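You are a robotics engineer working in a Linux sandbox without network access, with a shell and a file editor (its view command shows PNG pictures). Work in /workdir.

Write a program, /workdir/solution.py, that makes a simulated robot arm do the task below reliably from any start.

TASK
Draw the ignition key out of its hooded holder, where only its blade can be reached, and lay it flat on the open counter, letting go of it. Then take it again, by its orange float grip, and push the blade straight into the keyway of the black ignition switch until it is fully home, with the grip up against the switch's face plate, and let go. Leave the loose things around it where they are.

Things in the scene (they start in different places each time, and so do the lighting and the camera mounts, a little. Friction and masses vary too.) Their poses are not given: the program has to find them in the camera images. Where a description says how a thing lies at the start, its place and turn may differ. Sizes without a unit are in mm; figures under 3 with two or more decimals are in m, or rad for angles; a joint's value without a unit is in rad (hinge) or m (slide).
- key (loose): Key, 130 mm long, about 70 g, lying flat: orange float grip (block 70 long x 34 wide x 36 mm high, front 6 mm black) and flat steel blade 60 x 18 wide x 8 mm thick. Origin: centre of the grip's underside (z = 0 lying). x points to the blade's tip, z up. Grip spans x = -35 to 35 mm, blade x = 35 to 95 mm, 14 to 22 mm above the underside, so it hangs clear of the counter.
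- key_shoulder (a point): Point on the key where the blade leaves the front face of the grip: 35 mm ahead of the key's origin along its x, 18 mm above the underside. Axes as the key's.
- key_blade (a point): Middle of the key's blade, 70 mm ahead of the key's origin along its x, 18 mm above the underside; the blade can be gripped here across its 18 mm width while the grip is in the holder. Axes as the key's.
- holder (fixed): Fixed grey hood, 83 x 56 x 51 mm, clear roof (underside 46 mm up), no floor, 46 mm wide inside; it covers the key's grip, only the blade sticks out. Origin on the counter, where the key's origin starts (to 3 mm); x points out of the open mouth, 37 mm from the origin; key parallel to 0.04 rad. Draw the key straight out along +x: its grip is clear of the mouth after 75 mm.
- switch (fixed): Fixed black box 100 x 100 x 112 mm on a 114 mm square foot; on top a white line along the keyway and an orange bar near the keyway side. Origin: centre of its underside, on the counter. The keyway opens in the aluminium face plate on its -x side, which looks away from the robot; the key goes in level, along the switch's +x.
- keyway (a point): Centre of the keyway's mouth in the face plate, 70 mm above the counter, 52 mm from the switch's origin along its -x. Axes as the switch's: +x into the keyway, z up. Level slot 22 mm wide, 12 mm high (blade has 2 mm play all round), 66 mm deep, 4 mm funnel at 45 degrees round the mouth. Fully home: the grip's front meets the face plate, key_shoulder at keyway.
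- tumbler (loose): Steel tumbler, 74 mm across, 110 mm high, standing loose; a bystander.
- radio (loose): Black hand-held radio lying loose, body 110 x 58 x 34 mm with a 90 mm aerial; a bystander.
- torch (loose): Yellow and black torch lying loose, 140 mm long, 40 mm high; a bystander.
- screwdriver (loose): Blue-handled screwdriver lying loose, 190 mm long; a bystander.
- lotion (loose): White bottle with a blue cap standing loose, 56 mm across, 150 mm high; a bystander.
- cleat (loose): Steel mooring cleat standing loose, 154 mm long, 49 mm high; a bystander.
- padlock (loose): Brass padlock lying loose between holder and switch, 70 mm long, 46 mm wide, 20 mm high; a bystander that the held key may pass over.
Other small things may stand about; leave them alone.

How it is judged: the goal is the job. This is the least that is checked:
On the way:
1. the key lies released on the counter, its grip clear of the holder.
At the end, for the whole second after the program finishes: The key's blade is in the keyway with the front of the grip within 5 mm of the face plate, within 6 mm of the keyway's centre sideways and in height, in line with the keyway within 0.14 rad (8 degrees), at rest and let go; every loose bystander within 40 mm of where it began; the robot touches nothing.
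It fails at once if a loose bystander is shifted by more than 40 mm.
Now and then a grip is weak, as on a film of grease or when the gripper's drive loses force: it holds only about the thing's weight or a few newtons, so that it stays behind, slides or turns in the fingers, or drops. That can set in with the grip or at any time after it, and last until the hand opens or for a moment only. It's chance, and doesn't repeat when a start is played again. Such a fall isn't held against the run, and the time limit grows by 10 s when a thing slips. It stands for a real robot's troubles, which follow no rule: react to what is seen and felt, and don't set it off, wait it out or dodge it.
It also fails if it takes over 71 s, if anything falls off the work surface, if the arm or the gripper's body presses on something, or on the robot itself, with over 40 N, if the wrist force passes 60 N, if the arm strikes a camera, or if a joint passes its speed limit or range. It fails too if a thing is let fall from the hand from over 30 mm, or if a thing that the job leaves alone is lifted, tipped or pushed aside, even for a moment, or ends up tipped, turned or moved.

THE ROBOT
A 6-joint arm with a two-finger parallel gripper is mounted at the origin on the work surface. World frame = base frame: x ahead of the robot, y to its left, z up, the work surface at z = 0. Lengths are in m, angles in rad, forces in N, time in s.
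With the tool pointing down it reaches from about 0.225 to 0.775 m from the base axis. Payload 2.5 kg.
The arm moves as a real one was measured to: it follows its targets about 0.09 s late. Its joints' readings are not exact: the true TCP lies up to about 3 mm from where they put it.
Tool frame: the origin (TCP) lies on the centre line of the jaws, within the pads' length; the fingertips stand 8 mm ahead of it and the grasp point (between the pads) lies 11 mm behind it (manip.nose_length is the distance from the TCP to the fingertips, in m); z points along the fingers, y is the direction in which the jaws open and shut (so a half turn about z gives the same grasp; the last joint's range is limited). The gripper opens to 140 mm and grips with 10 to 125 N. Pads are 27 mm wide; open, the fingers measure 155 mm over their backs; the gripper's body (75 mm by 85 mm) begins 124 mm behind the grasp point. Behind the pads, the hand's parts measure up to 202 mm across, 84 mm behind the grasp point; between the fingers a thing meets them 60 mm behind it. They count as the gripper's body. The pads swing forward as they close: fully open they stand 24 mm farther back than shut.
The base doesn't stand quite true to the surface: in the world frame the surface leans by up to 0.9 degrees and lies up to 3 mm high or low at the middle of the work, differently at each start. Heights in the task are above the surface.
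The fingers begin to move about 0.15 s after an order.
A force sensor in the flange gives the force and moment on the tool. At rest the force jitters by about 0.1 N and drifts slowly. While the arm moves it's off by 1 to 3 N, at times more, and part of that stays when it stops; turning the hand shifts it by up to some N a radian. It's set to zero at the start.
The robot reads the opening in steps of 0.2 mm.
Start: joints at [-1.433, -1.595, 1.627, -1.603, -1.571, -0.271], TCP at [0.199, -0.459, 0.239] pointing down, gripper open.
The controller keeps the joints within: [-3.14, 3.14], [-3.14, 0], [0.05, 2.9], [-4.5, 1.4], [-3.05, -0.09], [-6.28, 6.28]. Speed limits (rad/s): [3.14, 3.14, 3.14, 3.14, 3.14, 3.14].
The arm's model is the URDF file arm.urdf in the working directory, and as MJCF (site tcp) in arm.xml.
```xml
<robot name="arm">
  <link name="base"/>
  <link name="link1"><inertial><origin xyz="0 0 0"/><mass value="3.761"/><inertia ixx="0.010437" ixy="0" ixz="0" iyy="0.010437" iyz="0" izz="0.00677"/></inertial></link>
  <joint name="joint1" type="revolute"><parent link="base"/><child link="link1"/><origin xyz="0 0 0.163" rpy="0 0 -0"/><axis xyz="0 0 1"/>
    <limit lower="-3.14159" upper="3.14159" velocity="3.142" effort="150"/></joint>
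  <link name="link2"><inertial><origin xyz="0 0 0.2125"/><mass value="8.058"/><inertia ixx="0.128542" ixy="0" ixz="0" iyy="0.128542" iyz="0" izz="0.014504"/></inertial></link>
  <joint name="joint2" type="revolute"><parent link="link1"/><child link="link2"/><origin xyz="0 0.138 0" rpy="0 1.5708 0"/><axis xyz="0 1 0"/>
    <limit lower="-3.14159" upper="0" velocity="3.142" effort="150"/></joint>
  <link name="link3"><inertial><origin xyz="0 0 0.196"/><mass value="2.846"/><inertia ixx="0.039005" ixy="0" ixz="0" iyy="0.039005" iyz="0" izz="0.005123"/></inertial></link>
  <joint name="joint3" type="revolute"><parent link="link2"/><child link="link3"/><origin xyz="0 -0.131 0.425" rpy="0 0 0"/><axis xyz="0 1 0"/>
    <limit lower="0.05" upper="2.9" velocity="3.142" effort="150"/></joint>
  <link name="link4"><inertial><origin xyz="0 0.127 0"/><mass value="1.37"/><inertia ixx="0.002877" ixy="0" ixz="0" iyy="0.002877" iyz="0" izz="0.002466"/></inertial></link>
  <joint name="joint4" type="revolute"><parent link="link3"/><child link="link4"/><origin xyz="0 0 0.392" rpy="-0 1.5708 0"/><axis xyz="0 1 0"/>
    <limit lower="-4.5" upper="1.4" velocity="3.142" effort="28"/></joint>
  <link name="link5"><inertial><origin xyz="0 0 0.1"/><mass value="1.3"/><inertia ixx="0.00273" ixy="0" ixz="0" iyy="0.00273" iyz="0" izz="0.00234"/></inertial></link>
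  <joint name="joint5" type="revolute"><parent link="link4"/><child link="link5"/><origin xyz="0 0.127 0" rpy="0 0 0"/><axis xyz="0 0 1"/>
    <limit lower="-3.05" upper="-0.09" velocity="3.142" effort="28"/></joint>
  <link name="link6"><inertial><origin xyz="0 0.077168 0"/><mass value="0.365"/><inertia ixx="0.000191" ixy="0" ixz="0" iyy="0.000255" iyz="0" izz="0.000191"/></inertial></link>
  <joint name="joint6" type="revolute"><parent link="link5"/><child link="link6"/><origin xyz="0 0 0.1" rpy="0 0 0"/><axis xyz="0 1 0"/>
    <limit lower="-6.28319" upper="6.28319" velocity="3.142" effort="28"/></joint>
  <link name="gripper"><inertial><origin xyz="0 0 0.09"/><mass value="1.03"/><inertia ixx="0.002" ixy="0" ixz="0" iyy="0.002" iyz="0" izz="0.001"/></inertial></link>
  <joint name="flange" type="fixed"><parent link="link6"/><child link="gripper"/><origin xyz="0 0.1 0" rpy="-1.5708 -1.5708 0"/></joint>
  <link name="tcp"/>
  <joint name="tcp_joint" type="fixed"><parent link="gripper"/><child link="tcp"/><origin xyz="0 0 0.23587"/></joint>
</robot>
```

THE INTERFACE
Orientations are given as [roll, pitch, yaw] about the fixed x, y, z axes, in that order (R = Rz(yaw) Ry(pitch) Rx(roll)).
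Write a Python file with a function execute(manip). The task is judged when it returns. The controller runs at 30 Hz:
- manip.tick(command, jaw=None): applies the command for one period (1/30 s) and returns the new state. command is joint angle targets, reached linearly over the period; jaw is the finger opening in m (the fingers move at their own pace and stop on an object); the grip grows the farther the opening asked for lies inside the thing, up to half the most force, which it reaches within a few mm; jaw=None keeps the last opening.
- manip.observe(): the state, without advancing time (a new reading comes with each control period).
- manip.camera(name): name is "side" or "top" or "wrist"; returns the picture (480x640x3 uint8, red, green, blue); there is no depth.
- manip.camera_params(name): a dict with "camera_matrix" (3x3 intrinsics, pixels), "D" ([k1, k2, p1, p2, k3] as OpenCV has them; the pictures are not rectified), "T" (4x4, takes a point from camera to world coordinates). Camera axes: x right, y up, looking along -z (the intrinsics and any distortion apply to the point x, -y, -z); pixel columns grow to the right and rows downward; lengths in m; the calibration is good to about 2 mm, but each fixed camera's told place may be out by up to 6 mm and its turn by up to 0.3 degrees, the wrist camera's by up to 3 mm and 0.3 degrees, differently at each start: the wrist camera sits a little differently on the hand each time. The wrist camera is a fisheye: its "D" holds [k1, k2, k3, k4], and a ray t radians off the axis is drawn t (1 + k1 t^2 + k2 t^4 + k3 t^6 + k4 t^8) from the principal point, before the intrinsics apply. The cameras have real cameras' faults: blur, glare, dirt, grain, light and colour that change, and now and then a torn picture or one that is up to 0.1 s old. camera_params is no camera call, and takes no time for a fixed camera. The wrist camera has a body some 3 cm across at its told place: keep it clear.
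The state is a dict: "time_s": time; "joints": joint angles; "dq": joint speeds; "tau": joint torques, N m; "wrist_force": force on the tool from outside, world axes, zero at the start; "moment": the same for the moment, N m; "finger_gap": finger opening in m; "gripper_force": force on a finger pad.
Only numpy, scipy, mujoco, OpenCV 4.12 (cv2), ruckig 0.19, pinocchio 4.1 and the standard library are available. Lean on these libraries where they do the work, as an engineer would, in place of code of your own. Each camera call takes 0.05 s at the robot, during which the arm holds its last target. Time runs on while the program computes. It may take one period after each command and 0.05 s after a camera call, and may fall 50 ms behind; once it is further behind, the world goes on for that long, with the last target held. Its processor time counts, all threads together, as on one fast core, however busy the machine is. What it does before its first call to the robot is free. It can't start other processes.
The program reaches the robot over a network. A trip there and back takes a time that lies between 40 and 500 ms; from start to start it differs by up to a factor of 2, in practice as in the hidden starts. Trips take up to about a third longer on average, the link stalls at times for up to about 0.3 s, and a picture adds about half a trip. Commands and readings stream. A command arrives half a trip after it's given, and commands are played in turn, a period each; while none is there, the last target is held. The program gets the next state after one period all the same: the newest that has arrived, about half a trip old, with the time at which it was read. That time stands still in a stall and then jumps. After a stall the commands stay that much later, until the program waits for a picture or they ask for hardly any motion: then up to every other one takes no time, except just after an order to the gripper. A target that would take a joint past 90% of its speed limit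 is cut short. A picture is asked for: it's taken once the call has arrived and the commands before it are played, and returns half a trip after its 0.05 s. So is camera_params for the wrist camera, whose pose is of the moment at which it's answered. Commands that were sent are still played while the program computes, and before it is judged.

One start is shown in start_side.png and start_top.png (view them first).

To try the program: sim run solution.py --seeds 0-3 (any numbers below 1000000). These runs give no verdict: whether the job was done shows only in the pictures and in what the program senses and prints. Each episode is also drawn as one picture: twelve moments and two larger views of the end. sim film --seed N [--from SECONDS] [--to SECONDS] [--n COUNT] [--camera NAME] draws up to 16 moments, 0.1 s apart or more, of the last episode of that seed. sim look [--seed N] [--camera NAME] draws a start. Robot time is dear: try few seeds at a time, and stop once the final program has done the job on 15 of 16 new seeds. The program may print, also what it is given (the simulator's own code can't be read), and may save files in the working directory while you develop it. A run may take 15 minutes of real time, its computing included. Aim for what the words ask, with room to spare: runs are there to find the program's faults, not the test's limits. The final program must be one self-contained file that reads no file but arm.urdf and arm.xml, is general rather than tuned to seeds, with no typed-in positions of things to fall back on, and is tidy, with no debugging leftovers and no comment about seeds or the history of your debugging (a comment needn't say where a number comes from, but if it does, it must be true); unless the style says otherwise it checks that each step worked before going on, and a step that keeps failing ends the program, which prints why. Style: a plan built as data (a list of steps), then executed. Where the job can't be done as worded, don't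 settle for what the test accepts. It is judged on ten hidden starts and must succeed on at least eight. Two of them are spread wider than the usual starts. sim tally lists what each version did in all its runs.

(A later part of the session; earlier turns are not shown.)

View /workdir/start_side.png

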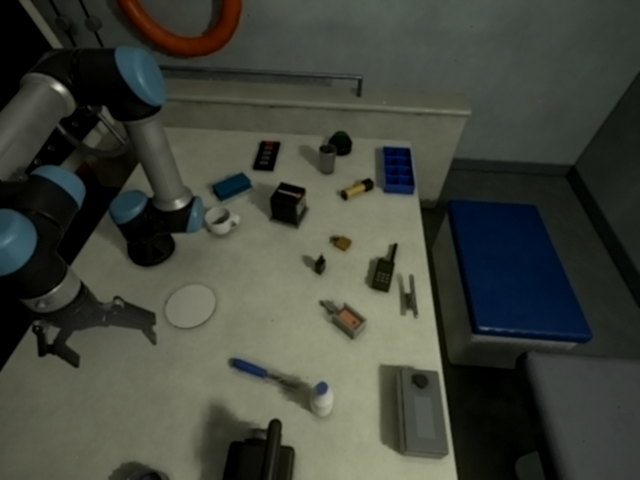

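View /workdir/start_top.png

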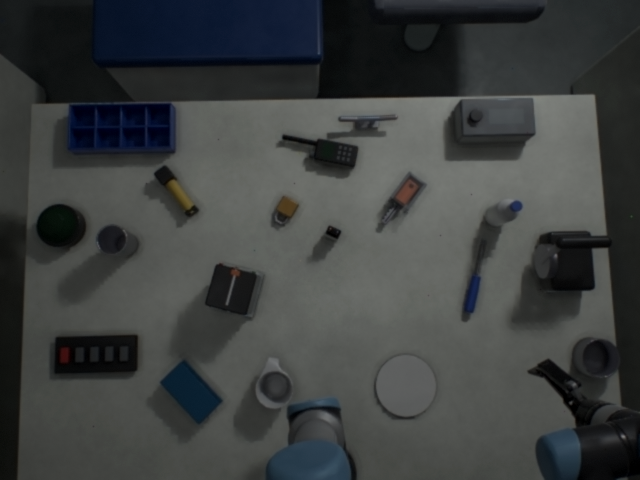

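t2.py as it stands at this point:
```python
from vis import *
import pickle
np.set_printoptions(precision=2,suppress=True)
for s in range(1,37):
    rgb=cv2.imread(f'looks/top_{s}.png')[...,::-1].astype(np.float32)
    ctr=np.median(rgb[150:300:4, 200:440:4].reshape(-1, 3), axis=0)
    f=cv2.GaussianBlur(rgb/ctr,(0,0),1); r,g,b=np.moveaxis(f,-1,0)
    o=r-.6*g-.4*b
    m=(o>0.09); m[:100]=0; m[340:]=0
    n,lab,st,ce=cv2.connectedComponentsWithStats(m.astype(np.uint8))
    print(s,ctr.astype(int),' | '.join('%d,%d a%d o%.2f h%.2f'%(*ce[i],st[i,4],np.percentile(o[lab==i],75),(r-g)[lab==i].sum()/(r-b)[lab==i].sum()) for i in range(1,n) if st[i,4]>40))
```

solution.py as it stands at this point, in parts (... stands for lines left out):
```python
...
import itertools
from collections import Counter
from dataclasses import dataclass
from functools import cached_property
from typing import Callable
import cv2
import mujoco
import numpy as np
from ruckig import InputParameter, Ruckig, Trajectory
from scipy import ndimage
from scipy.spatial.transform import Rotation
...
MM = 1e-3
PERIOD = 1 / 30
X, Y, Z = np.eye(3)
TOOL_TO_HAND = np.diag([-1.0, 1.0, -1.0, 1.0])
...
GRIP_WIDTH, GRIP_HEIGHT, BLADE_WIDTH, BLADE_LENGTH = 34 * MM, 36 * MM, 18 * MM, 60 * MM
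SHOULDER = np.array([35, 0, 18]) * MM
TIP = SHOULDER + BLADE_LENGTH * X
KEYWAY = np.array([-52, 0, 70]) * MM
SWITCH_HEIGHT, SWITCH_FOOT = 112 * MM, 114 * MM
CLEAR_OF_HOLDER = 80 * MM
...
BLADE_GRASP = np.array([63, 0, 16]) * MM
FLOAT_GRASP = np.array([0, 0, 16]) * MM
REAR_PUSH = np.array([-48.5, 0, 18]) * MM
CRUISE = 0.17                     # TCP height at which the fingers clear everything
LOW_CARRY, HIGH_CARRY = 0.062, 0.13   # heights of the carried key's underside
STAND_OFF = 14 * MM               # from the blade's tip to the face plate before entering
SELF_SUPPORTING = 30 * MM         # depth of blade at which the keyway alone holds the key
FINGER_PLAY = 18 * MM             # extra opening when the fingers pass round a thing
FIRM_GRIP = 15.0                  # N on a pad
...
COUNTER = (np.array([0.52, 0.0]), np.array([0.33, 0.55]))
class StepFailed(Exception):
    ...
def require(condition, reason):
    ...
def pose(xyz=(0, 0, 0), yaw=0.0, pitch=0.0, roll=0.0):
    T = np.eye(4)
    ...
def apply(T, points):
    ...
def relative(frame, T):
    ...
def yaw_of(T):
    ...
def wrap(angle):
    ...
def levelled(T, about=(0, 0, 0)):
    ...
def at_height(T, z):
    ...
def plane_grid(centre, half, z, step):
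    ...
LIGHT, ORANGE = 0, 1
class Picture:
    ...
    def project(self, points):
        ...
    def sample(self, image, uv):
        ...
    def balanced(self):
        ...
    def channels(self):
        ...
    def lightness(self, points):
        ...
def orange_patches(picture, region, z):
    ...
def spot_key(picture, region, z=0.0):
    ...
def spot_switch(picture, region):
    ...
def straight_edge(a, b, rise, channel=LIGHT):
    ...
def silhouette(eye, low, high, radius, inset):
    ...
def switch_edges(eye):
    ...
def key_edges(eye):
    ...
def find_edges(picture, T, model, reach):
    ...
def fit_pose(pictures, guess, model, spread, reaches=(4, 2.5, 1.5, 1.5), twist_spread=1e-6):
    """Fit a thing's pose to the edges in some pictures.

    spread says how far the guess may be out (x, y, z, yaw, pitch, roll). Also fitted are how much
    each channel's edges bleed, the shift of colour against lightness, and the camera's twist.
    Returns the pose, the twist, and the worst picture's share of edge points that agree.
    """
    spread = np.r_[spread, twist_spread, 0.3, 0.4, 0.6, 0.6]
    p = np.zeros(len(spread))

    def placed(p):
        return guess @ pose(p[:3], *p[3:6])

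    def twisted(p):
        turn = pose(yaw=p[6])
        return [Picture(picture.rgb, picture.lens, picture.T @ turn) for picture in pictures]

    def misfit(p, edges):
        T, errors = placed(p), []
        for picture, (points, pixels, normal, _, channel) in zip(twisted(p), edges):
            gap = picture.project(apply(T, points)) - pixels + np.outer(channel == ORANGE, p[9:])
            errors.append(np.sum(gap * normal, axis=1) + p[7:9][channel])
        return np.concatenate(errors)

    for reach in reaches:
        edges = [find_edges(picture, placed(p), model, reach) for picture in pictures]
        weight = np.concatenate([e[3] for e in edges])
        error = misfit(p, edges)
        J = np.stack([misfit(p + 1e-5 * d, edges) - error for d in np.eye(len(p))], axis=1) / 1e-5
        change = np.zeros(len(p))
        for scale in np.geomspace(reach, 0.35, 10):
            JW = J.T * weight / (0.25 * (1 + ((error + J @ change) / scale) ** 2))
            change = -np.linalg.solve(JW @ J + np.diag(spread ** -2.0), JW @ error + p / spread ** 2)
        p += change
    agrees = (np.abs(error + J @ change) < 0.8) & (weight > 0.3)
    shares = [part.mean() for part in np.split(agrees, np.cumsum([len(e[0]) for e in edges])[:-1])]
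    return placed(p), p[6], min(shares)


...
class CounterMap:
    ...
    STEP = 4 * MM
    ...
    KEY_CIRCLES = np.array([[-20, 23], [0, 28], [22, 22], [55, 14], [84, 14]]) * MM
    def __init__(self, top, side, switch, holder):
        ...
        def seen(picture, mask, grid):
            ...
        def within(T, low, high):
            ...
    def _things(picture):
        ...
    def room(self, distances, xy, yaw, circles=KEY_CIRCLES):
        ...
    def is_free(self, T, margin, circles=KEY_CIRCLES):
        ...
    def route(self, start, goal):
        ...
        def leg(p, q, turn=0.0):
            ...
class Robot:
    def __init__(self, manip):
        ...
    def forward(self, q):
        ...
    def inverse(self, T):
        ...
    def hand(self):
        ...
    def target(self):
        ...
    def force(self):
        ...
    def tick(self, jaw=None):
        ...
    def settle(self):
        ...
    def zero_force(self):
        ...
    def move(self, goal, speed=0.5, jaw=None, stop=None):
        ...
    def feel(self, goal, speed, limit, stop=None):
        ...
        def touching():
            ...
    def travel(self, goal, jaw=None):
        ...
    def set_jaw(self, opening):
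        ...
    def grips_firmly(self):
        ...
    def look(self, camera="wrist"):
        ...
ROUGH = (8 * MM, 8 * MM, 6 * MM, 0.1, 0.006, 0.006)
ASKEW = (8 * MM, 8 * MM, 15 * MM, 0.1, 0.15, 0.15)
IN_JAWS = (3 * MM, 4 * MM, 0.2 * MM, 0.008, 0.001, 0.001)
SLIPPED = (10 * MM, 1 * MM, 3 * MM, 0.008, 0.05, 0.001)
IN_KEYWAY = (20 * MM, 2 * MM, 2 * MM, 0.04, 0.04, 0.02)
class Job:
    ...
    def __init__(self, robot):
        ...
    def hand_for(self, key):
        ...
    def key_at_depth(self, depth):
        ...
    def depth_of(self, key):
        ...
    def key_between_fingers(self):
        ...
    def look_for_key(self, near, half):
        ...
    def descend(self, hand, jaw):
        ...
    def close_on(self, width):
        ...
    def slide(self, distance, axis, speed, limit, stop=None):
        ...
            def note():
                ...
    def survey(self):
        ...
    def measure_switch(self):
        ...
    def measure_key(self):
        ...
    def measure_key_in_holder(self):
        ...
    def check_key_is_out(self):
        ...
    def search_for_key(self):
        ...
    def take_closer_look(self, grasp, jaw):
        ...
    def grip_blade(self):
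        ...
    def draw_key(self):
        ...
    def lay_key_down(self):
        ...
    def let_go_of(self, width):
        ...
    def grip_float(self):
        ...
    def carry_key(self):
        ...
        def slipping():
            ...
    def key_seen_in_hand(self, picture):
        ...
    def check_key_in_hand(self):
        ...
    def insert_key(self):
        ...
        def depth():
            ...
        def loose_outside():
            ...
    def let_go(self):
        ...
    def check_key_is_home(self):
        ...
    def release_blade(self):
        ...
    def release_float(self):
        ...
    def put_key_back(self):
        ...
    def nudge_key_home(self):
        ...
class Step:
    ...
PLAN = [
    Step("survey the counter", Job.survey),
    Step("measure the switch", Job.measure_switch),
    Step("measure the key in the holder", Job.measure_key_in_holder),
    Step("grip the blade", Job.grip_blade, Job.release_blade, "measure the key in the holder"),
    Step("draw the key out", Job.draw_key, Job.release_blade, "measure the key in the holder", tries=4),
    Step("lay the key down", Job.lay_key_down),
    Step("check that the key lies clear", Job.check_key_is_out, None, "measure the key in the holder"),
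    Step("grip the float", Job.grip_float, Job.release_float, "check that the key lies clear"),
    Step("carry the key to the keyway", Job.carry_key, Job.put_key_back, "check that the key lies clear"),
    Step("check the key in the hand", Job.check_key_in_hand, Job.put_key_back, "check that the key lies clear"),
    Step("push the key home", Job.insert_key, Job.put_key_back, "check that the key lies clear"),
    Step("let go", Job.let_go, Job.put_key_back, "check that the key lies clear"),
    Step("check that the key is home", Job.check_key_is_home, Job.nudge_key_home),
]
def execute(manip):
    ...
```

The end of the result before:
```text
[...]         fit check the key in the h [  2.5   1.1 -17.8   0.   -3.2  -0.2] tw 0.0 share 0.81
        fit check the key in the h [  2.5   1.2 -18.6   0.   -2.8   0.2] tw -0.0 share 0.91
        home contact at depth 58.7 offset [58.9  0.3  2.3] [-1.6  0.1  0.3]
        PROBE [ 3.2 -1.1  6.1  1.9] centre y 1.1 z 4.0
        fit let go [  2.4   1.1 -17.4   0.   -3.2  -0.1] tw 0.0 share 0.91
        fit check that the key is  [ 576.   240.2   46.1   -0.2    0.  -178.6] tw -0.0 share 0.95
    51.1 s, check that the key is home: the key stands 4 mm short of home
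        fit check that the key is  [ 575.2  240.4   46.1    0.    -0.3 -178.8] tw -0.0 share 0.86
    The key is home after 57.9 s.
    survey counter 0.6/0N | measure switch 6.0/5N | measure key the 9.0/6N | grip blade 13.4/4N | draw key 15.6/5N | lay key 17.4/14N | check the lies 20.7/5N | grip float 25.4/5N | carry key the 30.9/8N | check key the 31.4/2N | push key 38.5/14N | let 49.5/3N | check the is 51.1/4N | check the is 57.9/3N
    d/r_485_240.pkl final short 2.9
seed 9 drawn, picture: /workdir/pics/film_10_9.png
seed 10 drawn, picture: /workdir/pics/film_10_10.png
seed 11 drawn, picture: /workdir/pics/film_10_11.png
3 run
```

```bash
cd /workdir; cat > t6.py <<'E'
from solution import *
import solution as s, pickle,sys
np.set_printoptions(precision=1,suppress=True,linewidth=200)
def desc(T): return np.r_[T[:3,3]*1e3,np.degrees(Rotation.from_matrix(T[:3,:3]).as_euler('xyz'))]
ims=[]
for f in sys.argv[1:]:
    pics,log,K,S,Hd=pickle.load(open(f,'rb')); print(f)
    def V(tag): return [Picture(p[2],p[3],p[4]) for p in pics if p[0].startswith(tag) and p[1]=='wrist']
    sw=V('measure the sw')
    for nm,m in (('all',switch_edges),('marks',lambda e:[x for x in switch_edges(e) if x[0][2]>113.2]),('line',lambda e:[x for x in switch_edges(e) if x[0][2]>113.2 and abs(x[0][1])<3]),('noline',lambda e:[x for x in switch_edges(e) if x[0][2]<113.2])):
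        T,tw,sh=fit_pose(sw,S,m,ROUGH,twist_spread=.008); print('  sw',nm,1e3*apply(relative(S,T),KEYWAY)-1e3*KEYWAY,'%.1f %.2f'%(tw*1e3,sh))
    for tags in (('measure the key','grip the blade'),('check that the key lies','grip the float')):
        kv=V(tags[0])[:2]+V(tags[1])[:1]; g=spot_key(kv[0],((.5,-.2),(.2,.2)))
        g=fit_pose(kv,g,key_edges,ROUGH,(6,4,2.5,1.5))[0]
        for nm,m in (('all',key_edges),('dot',lambda e:key_edges(e)[-16:]),('nodot',lambda e:key_edges(e)[:-16])):
            print('  key',nm,*[1e3*apply(relative(pose((0,0,0),yaw_of(g)),fit_pose(v,g,m,(.008,.008,.02,.01,.001,.001))[0]),(-.02,0,.036))-[0,0,36] for v in (kv[:2],kv)])
    for p in [p for p in pics if p[0].startswith('check that the key is')][:1]+[p for p in pics if p[0].startswith('let go')][:1]:
        v=Picture(p[2],p[3],p[4]); u=v.project(apply(S,KEYWAY)).astype(int); ims.append(cv2.resize(p[2][u[1]-55:u[1]+25,u[0]-30:u[0]+30,::-1],None,fx=5,fy=5,interpolation=cv2.INTER_CUBIC))
cv2.imwrite('m.png',np.hstack(ims))
E
python3 t6.py d/r_444_200.pkl d/r_396_302.pkl d/r_485_240.pkl
```

View /workdir/m.png

```text
d/r_444_200.pkl
  sw all [-0. -0.  0.] 9.6 0.95
  sw marks [0.2 0.2 0.1] 7.5 1.00
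  sw line [ 0.   0.3 -0.1] 7.0 1.00
  sw noline [ 0.1  0.  -0.4] 12.5 0.88
  key all [-598.3 -213.5   11.6] [-597.7 -214.7    6.3]
  key dot [-597.8 -215.3    3.1] [-597.7 -215.     3. ]
  key nodot [-599.6 -213.6   20.2] [-599.1 -213.5   15.2]
  key all [-490.6 -222.9    5.3] [-490.7 -222.3    5.8]
  key dot [-490.5 -223.2    2.9] [-490.4 -222.7    3.6]
  key nodot [-491.  -221.9    7.5] [-491.2 -218.6    5.9]
d/r_396_302.pkl
  sw all [-0. -0.  0.] 7.0 0.88
  sw marks [ 0.   0.6 -0.2] 5.5 1.00
  sw line [-0.2  0.4 -0.3] 5.2 1.00
  sw noline [ 0.  -0.2  1.8] 8.1 0.97
  key all [-529.9 -425.5   13.6] [-529.4 -426.8    9.6]
  key dot [-528.5 -429.2    0.5] [-528.6 -428.6    0.6]
  key nodot [-530.8 -428.3   13.6] [-531.3 -425.5   12.4]
  key all [-428.9 -425.3    5.6] [-428.8 -425.1    2.2]
  key dot [-428.  -425.8    1.2] [-428.1 -425.4    0.4]
  key nodot [-429.8 -424.9   10. ] [-429.3 -422.4    2.5]
d/r_485_240.pkl
  sw all [ 0.  0. -0.] 10.5 1.00
  sw marks [ 0.3  0.3 -0.6] 9.0 1.00
  sw line [-0.2  0.3 -0.7] 8.7 1.00
  sw noline [-0.1 -0.2  0.7] 12.2 1.00
  key all [-589.3  -93.5    3.3] [-589.1  -93.5    1.2]
  key dot [-589.   -93.8   -0.9] [-589.   -93.6   -0.9]
  key nodot [-590.2  -93.6    9.5] [-591.1  -92.4   11.8]
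  key all [-487.9  -73.2   -0.3] [-487.9  -73.    -1.2]
  key dot [-488.   -73.4   -2.1] [-487.9  -73.1   -1.3]
  key nodot [-488.8  -72.1    3.8] [-489.1  -70.4    1.9]
```

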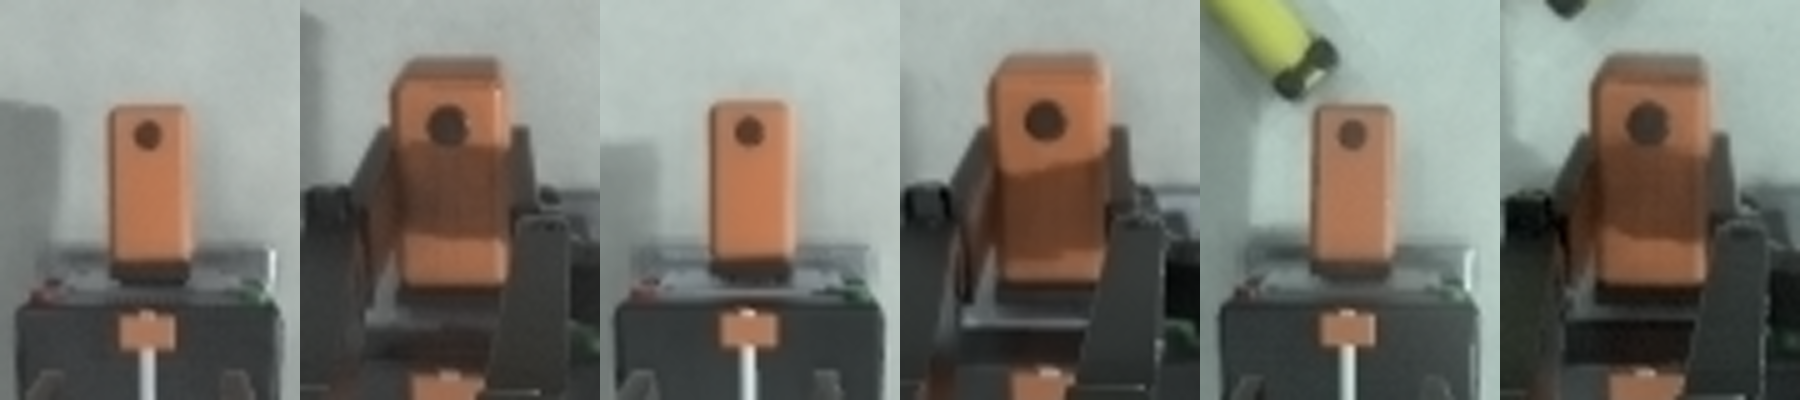

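```bash
cd /workdir; cat > ed1.py <<'E'
s=open('solution.py').read()
def rep(a,b):
    global s
    assert s.count(a)==1,(s.count(a),a); s=s.replace(a,b)
rep("""each channel's edges bleed, the shift of colour against lightness, and the camera's twist.
    Returns the pose, the twist, and the worst picture's share of edge points that agree.
    \"\"\"
    spread = np.r_[spread, twist_spread, 0.3, 0.4, 0.6, 0.6]""","""each channel's edges bleed, the camera's twist and, per picture, the shift of the soft colour
    edges against the sharp lightness edges.
    Returns the pose, the twist, and the worst picture's share of edge points that agree.
    \"\"\"
    spread = np.r_[spread, twist_spread, 0.3, 0.4, np.ones(2 * len(pictures))]""")
rep("""        for picture, (points, pixels, normal, _, channel) in zip(twisted(p), edges):
            gap = picture.project(apply(T, points)) - pixels + np.outer(channel == ORANGE, p[9:])""",
"""        for picture, shift, (points, pixels, normal, _, channel) in zip(twisted(p), p[9:].reshape(-1, 2), edges):
            gap = picture.project(apply(T, points)) - pixels + np.outer(channel == ORANGE, shift)""")
open('solution.py','w').write(s)
E
python3 ed1.py; python3 t6.py d/r_444_200.pkl d/r_396_302.pkl d/r_485_240.pkl | grep -v sw
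cat > t7.py <<'E'
from solution import *
import pickle,sys,glob
np.set_printoptions(precision=1,suppress=True,linewidth=200)
pics,log,K,S,Hd=pickle.load(open('d/r_444_200.pkl','rb'))
ims=[]
for p in pics[:4:2]:
    v=Picture(p[2],p[3],p[4]); print([(a[0].mean(0)*1e3,a[1]) for a in orange_patches(v,COUNTER,.036) if a[1]>100]); ims.append(p[2][...,::-1])
cv2.imwrite('m.png',np.hstack(ims))
lens,T=pics[0][3:5]
for s in range(1,37):
    v=Picture(cv2.imread(f'looks/top_{s}.png')[...,::-1].copy(),lens,T); k=spot_key(v,COUNTER); w=spot_switch(v,COUNTER)
    print(s,[int(a[1]) for a in orange_patches(v,COUNTER,.036) if a[1]>200],k is not None and np.degrees(yaw_of(k)).round(),w is not None and np.degrees(yaw_of(w)).round(),end=' | ')
E
python3 t7.py
```

View /workdir/m.png

```text
d/r_444_200.pkl
  key all [-600.9 -206.5    3.1] [-600.7 -206.2    3.2]
  key dot [-600.9 -206.5    3.1] [-600.8 -206.2    2.9]
  key nodot [-600.6 -207.     1.1] [-601.2 -204.8    8.9]
  key all [-489.5 -225.2    3.1] [-489.4 -224.8    3.6]
  key dot [-489.6 -225.2    2.9] [-489.5 -224.8    3.7]
  key nodot [-489.1 -224.2    2. ] [-489.2 -224.     3.1]
d/r_396_302.pkl
  key all [-513.7 -447.2   -0.1] [-513.7 -446.6   -1. ]
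  key dot [-513.4 -447.2    0.5] [-513.5 -446.6    0.5]
  key nodot [-513.9 -447.6   -1.8] [-513.9 -447.    -0.3]
  key all [-416.6 -437.4    0.5] [-416.5 -436.9   -0.3]
  key dot [-416.2 -437.4    1.3] [-416.3 -437.     0.4]
  key nodot [-416.9 -436.5   -0.5] [-417.  -436.2    0.4]
d/r_485_240.pkl
  key all [-588.4  -97.8   -1.2] [-588.4  -97.5   -0.3]
  key dot [-588.3  -97.8   -0.9] [-588.4  -97.5   -0.9]
  key nodot [-588.1  -99.9   -6.5] [-588.6  -98.3   -1.3]
  key all [-490.   -57.4   -1.8] [-489.9  -57.2   -1.5]
  key dot [-490.1  -57.4   -2.1] [-490.   -57.1   -1.3]
  key nodot [-490.8  -56.3    3.6] [-490.3  -58.    -1.2]
[(array([492. , 192.2,  36. ]), 168.75), (array([493.9, 213. ,  36. ]), 206.25), (array([ 587.5, -238.7,   36. ]), 325.0)]
[(array([493.5, 203.2,  36. ]), 612.5), (array([ 582.1, -220. ,   36. ]), 2150.0)]
1 [2737, 731, 293] 177.0 -179.0 | 2 [2550, 681, 212] 124.0 166.0 | 3 [2556, 718] 127.0 177.0 | 4 [600, 2331] 124.0 176.0 | 5 [568, 2400, 312] 109.0 170.0 | 6 [2693, 718] 137.0 -171.0 | 7 [650, 2362] 148.0 170.0 | 8 [625, 2631] 144.0 170.0 | 9 [681, 2150] 139.0 164.0 | 10 [650, 2587] 113.0 172.0 | 11 [1875, 518] 137.0 180.0 | 12 [2312, 643] 134.0 180.0 | 13 [612, 2331] 130.0 -171.0 | 14 [700, 2606] -177.0 162.0 | 15 [675, 2406] 139.0 -171.0 | 16 [793, 2718] 152.0 -173.0 | 17 [2512, 575] 135.0 -179.0 | 18 [2356, 581] 97.0 -176.0 | 19 [606, 2506] 129.0 177.0 | 20 [631, 2387] 123.0 171.0 | 21 [650, 2543] 145.0 -174.0 | 22 [618, 2537] 152.0 164.0 | 23 [718, 3087] 117.0 171.0 | 24 [750, 2812] 118.0 174.0 | 25 [606, 2475] 135.0 -167.0 | 26 [625, 2300] 159.0 172.0 | 27 [2712, 693] 130.0 166.0 | 28 [718, 2468] 142.0 -170.0 | 29 [731, 3018] 105.0 -176.0 | 30 [618, 2512, 237] 142.0 -174.0 | 31 [743, 2668] 119.0 -167.0 | 32 [706, 2331] 147.0 -179.0 | 33 [706, 2968] 120.0 162.0 | 34 [2743, 662] 132.0 -176.0 | 35 [2325, 637] 141.0 168.0 | 36 [737, 2300] 136.0 176.0 |
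```

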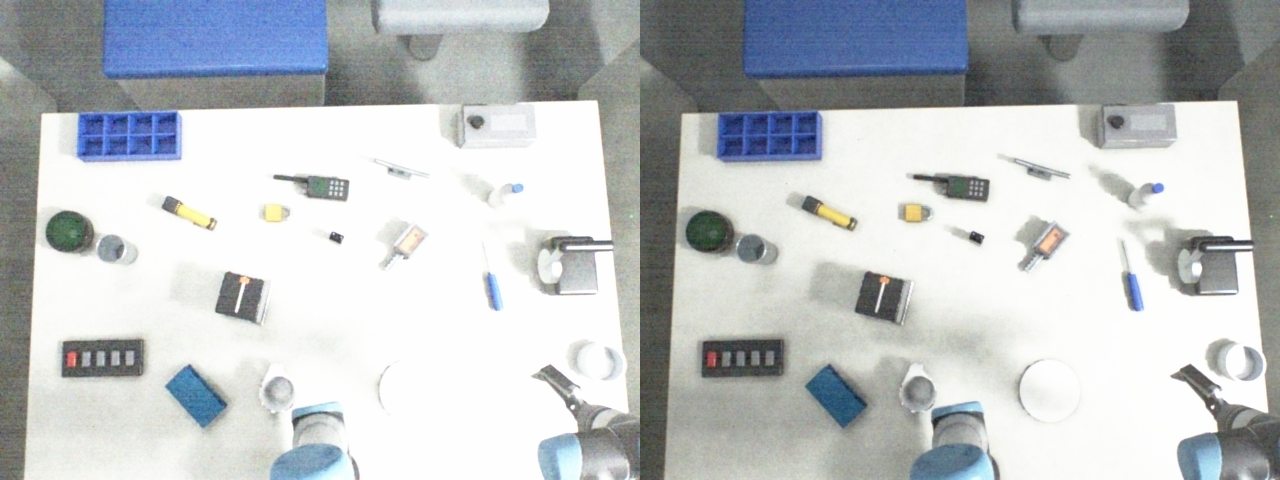

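```bash
cd /workdir; cat > t8.py <<'E'
from solution import *
import pickle
pics,log,K,S,Hd=pickle.load(open('d/r_444_200.pkl','rb'))
for p in pics[:4:2]:
    im=cv2.GaussianBlur(p[2],(0,0),1)
    print('key',im[241,408],im[244,406],im[238,408],'pad',im[213,272],'torch',im[215,195],'bar',im[279,243],'counter',im[280,350])
for f in ('top_11','top_12','top_3'):
    im=cv2.GaussianBlur(cv2.imread(f'looks/{f}.png')[...,::-1].copy(),(0,0),1)
    for P in {'top_11':[(460,280),(310,198),(215,210)],'top_12':[(394,212),(328,255),(195,194)],'top_3':[(446,242),(300,202),(196,209)]}[f]: print(f,im[P[1],P[0]],end=' ')
    print()
import glob
for f in glob.glob('d/r_*'):
    print([int(np.median(p[2][150:280,200:440])) for p in pickle.load(open(f,'rb'))[0]])
E
python3 t8.py
```

```text
key [254 250 227] [254 250 227] [253 245 223] pad [254 249 173] torch [254 253 175] bar [251 221 179] counter [254 254 254]
key [252 214 173] [253 216 172] [239 198 168] pad [238 210 120] torch [246 228 129] bar [230 171 132] counter [252 252 251]
top_11 [254 234 207] top_11 [215 184 115] top_11 [230 228 127] 
top_12 [237 184 159] top_12 [243 207 124] top_12 [230 221 114] 
top_3 [174 123 101] top_3 [131 107  58] top_3 [155 136  68] 
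[254, 156, 247, 162, 171, 175, 176, 190, 185, 193, 185, 196, 183, 177, 175, 173, 170, 168, 167]
[219, 97, 182, 188, 183, 180, 172, 190, 188, 175, 186, 172, 180, 180, 185, 186, 184]
[250, 178, 183, 195, 187, 210, 216, 205, 211, 208, 196, 188, 184, 178, 181, 179]
```

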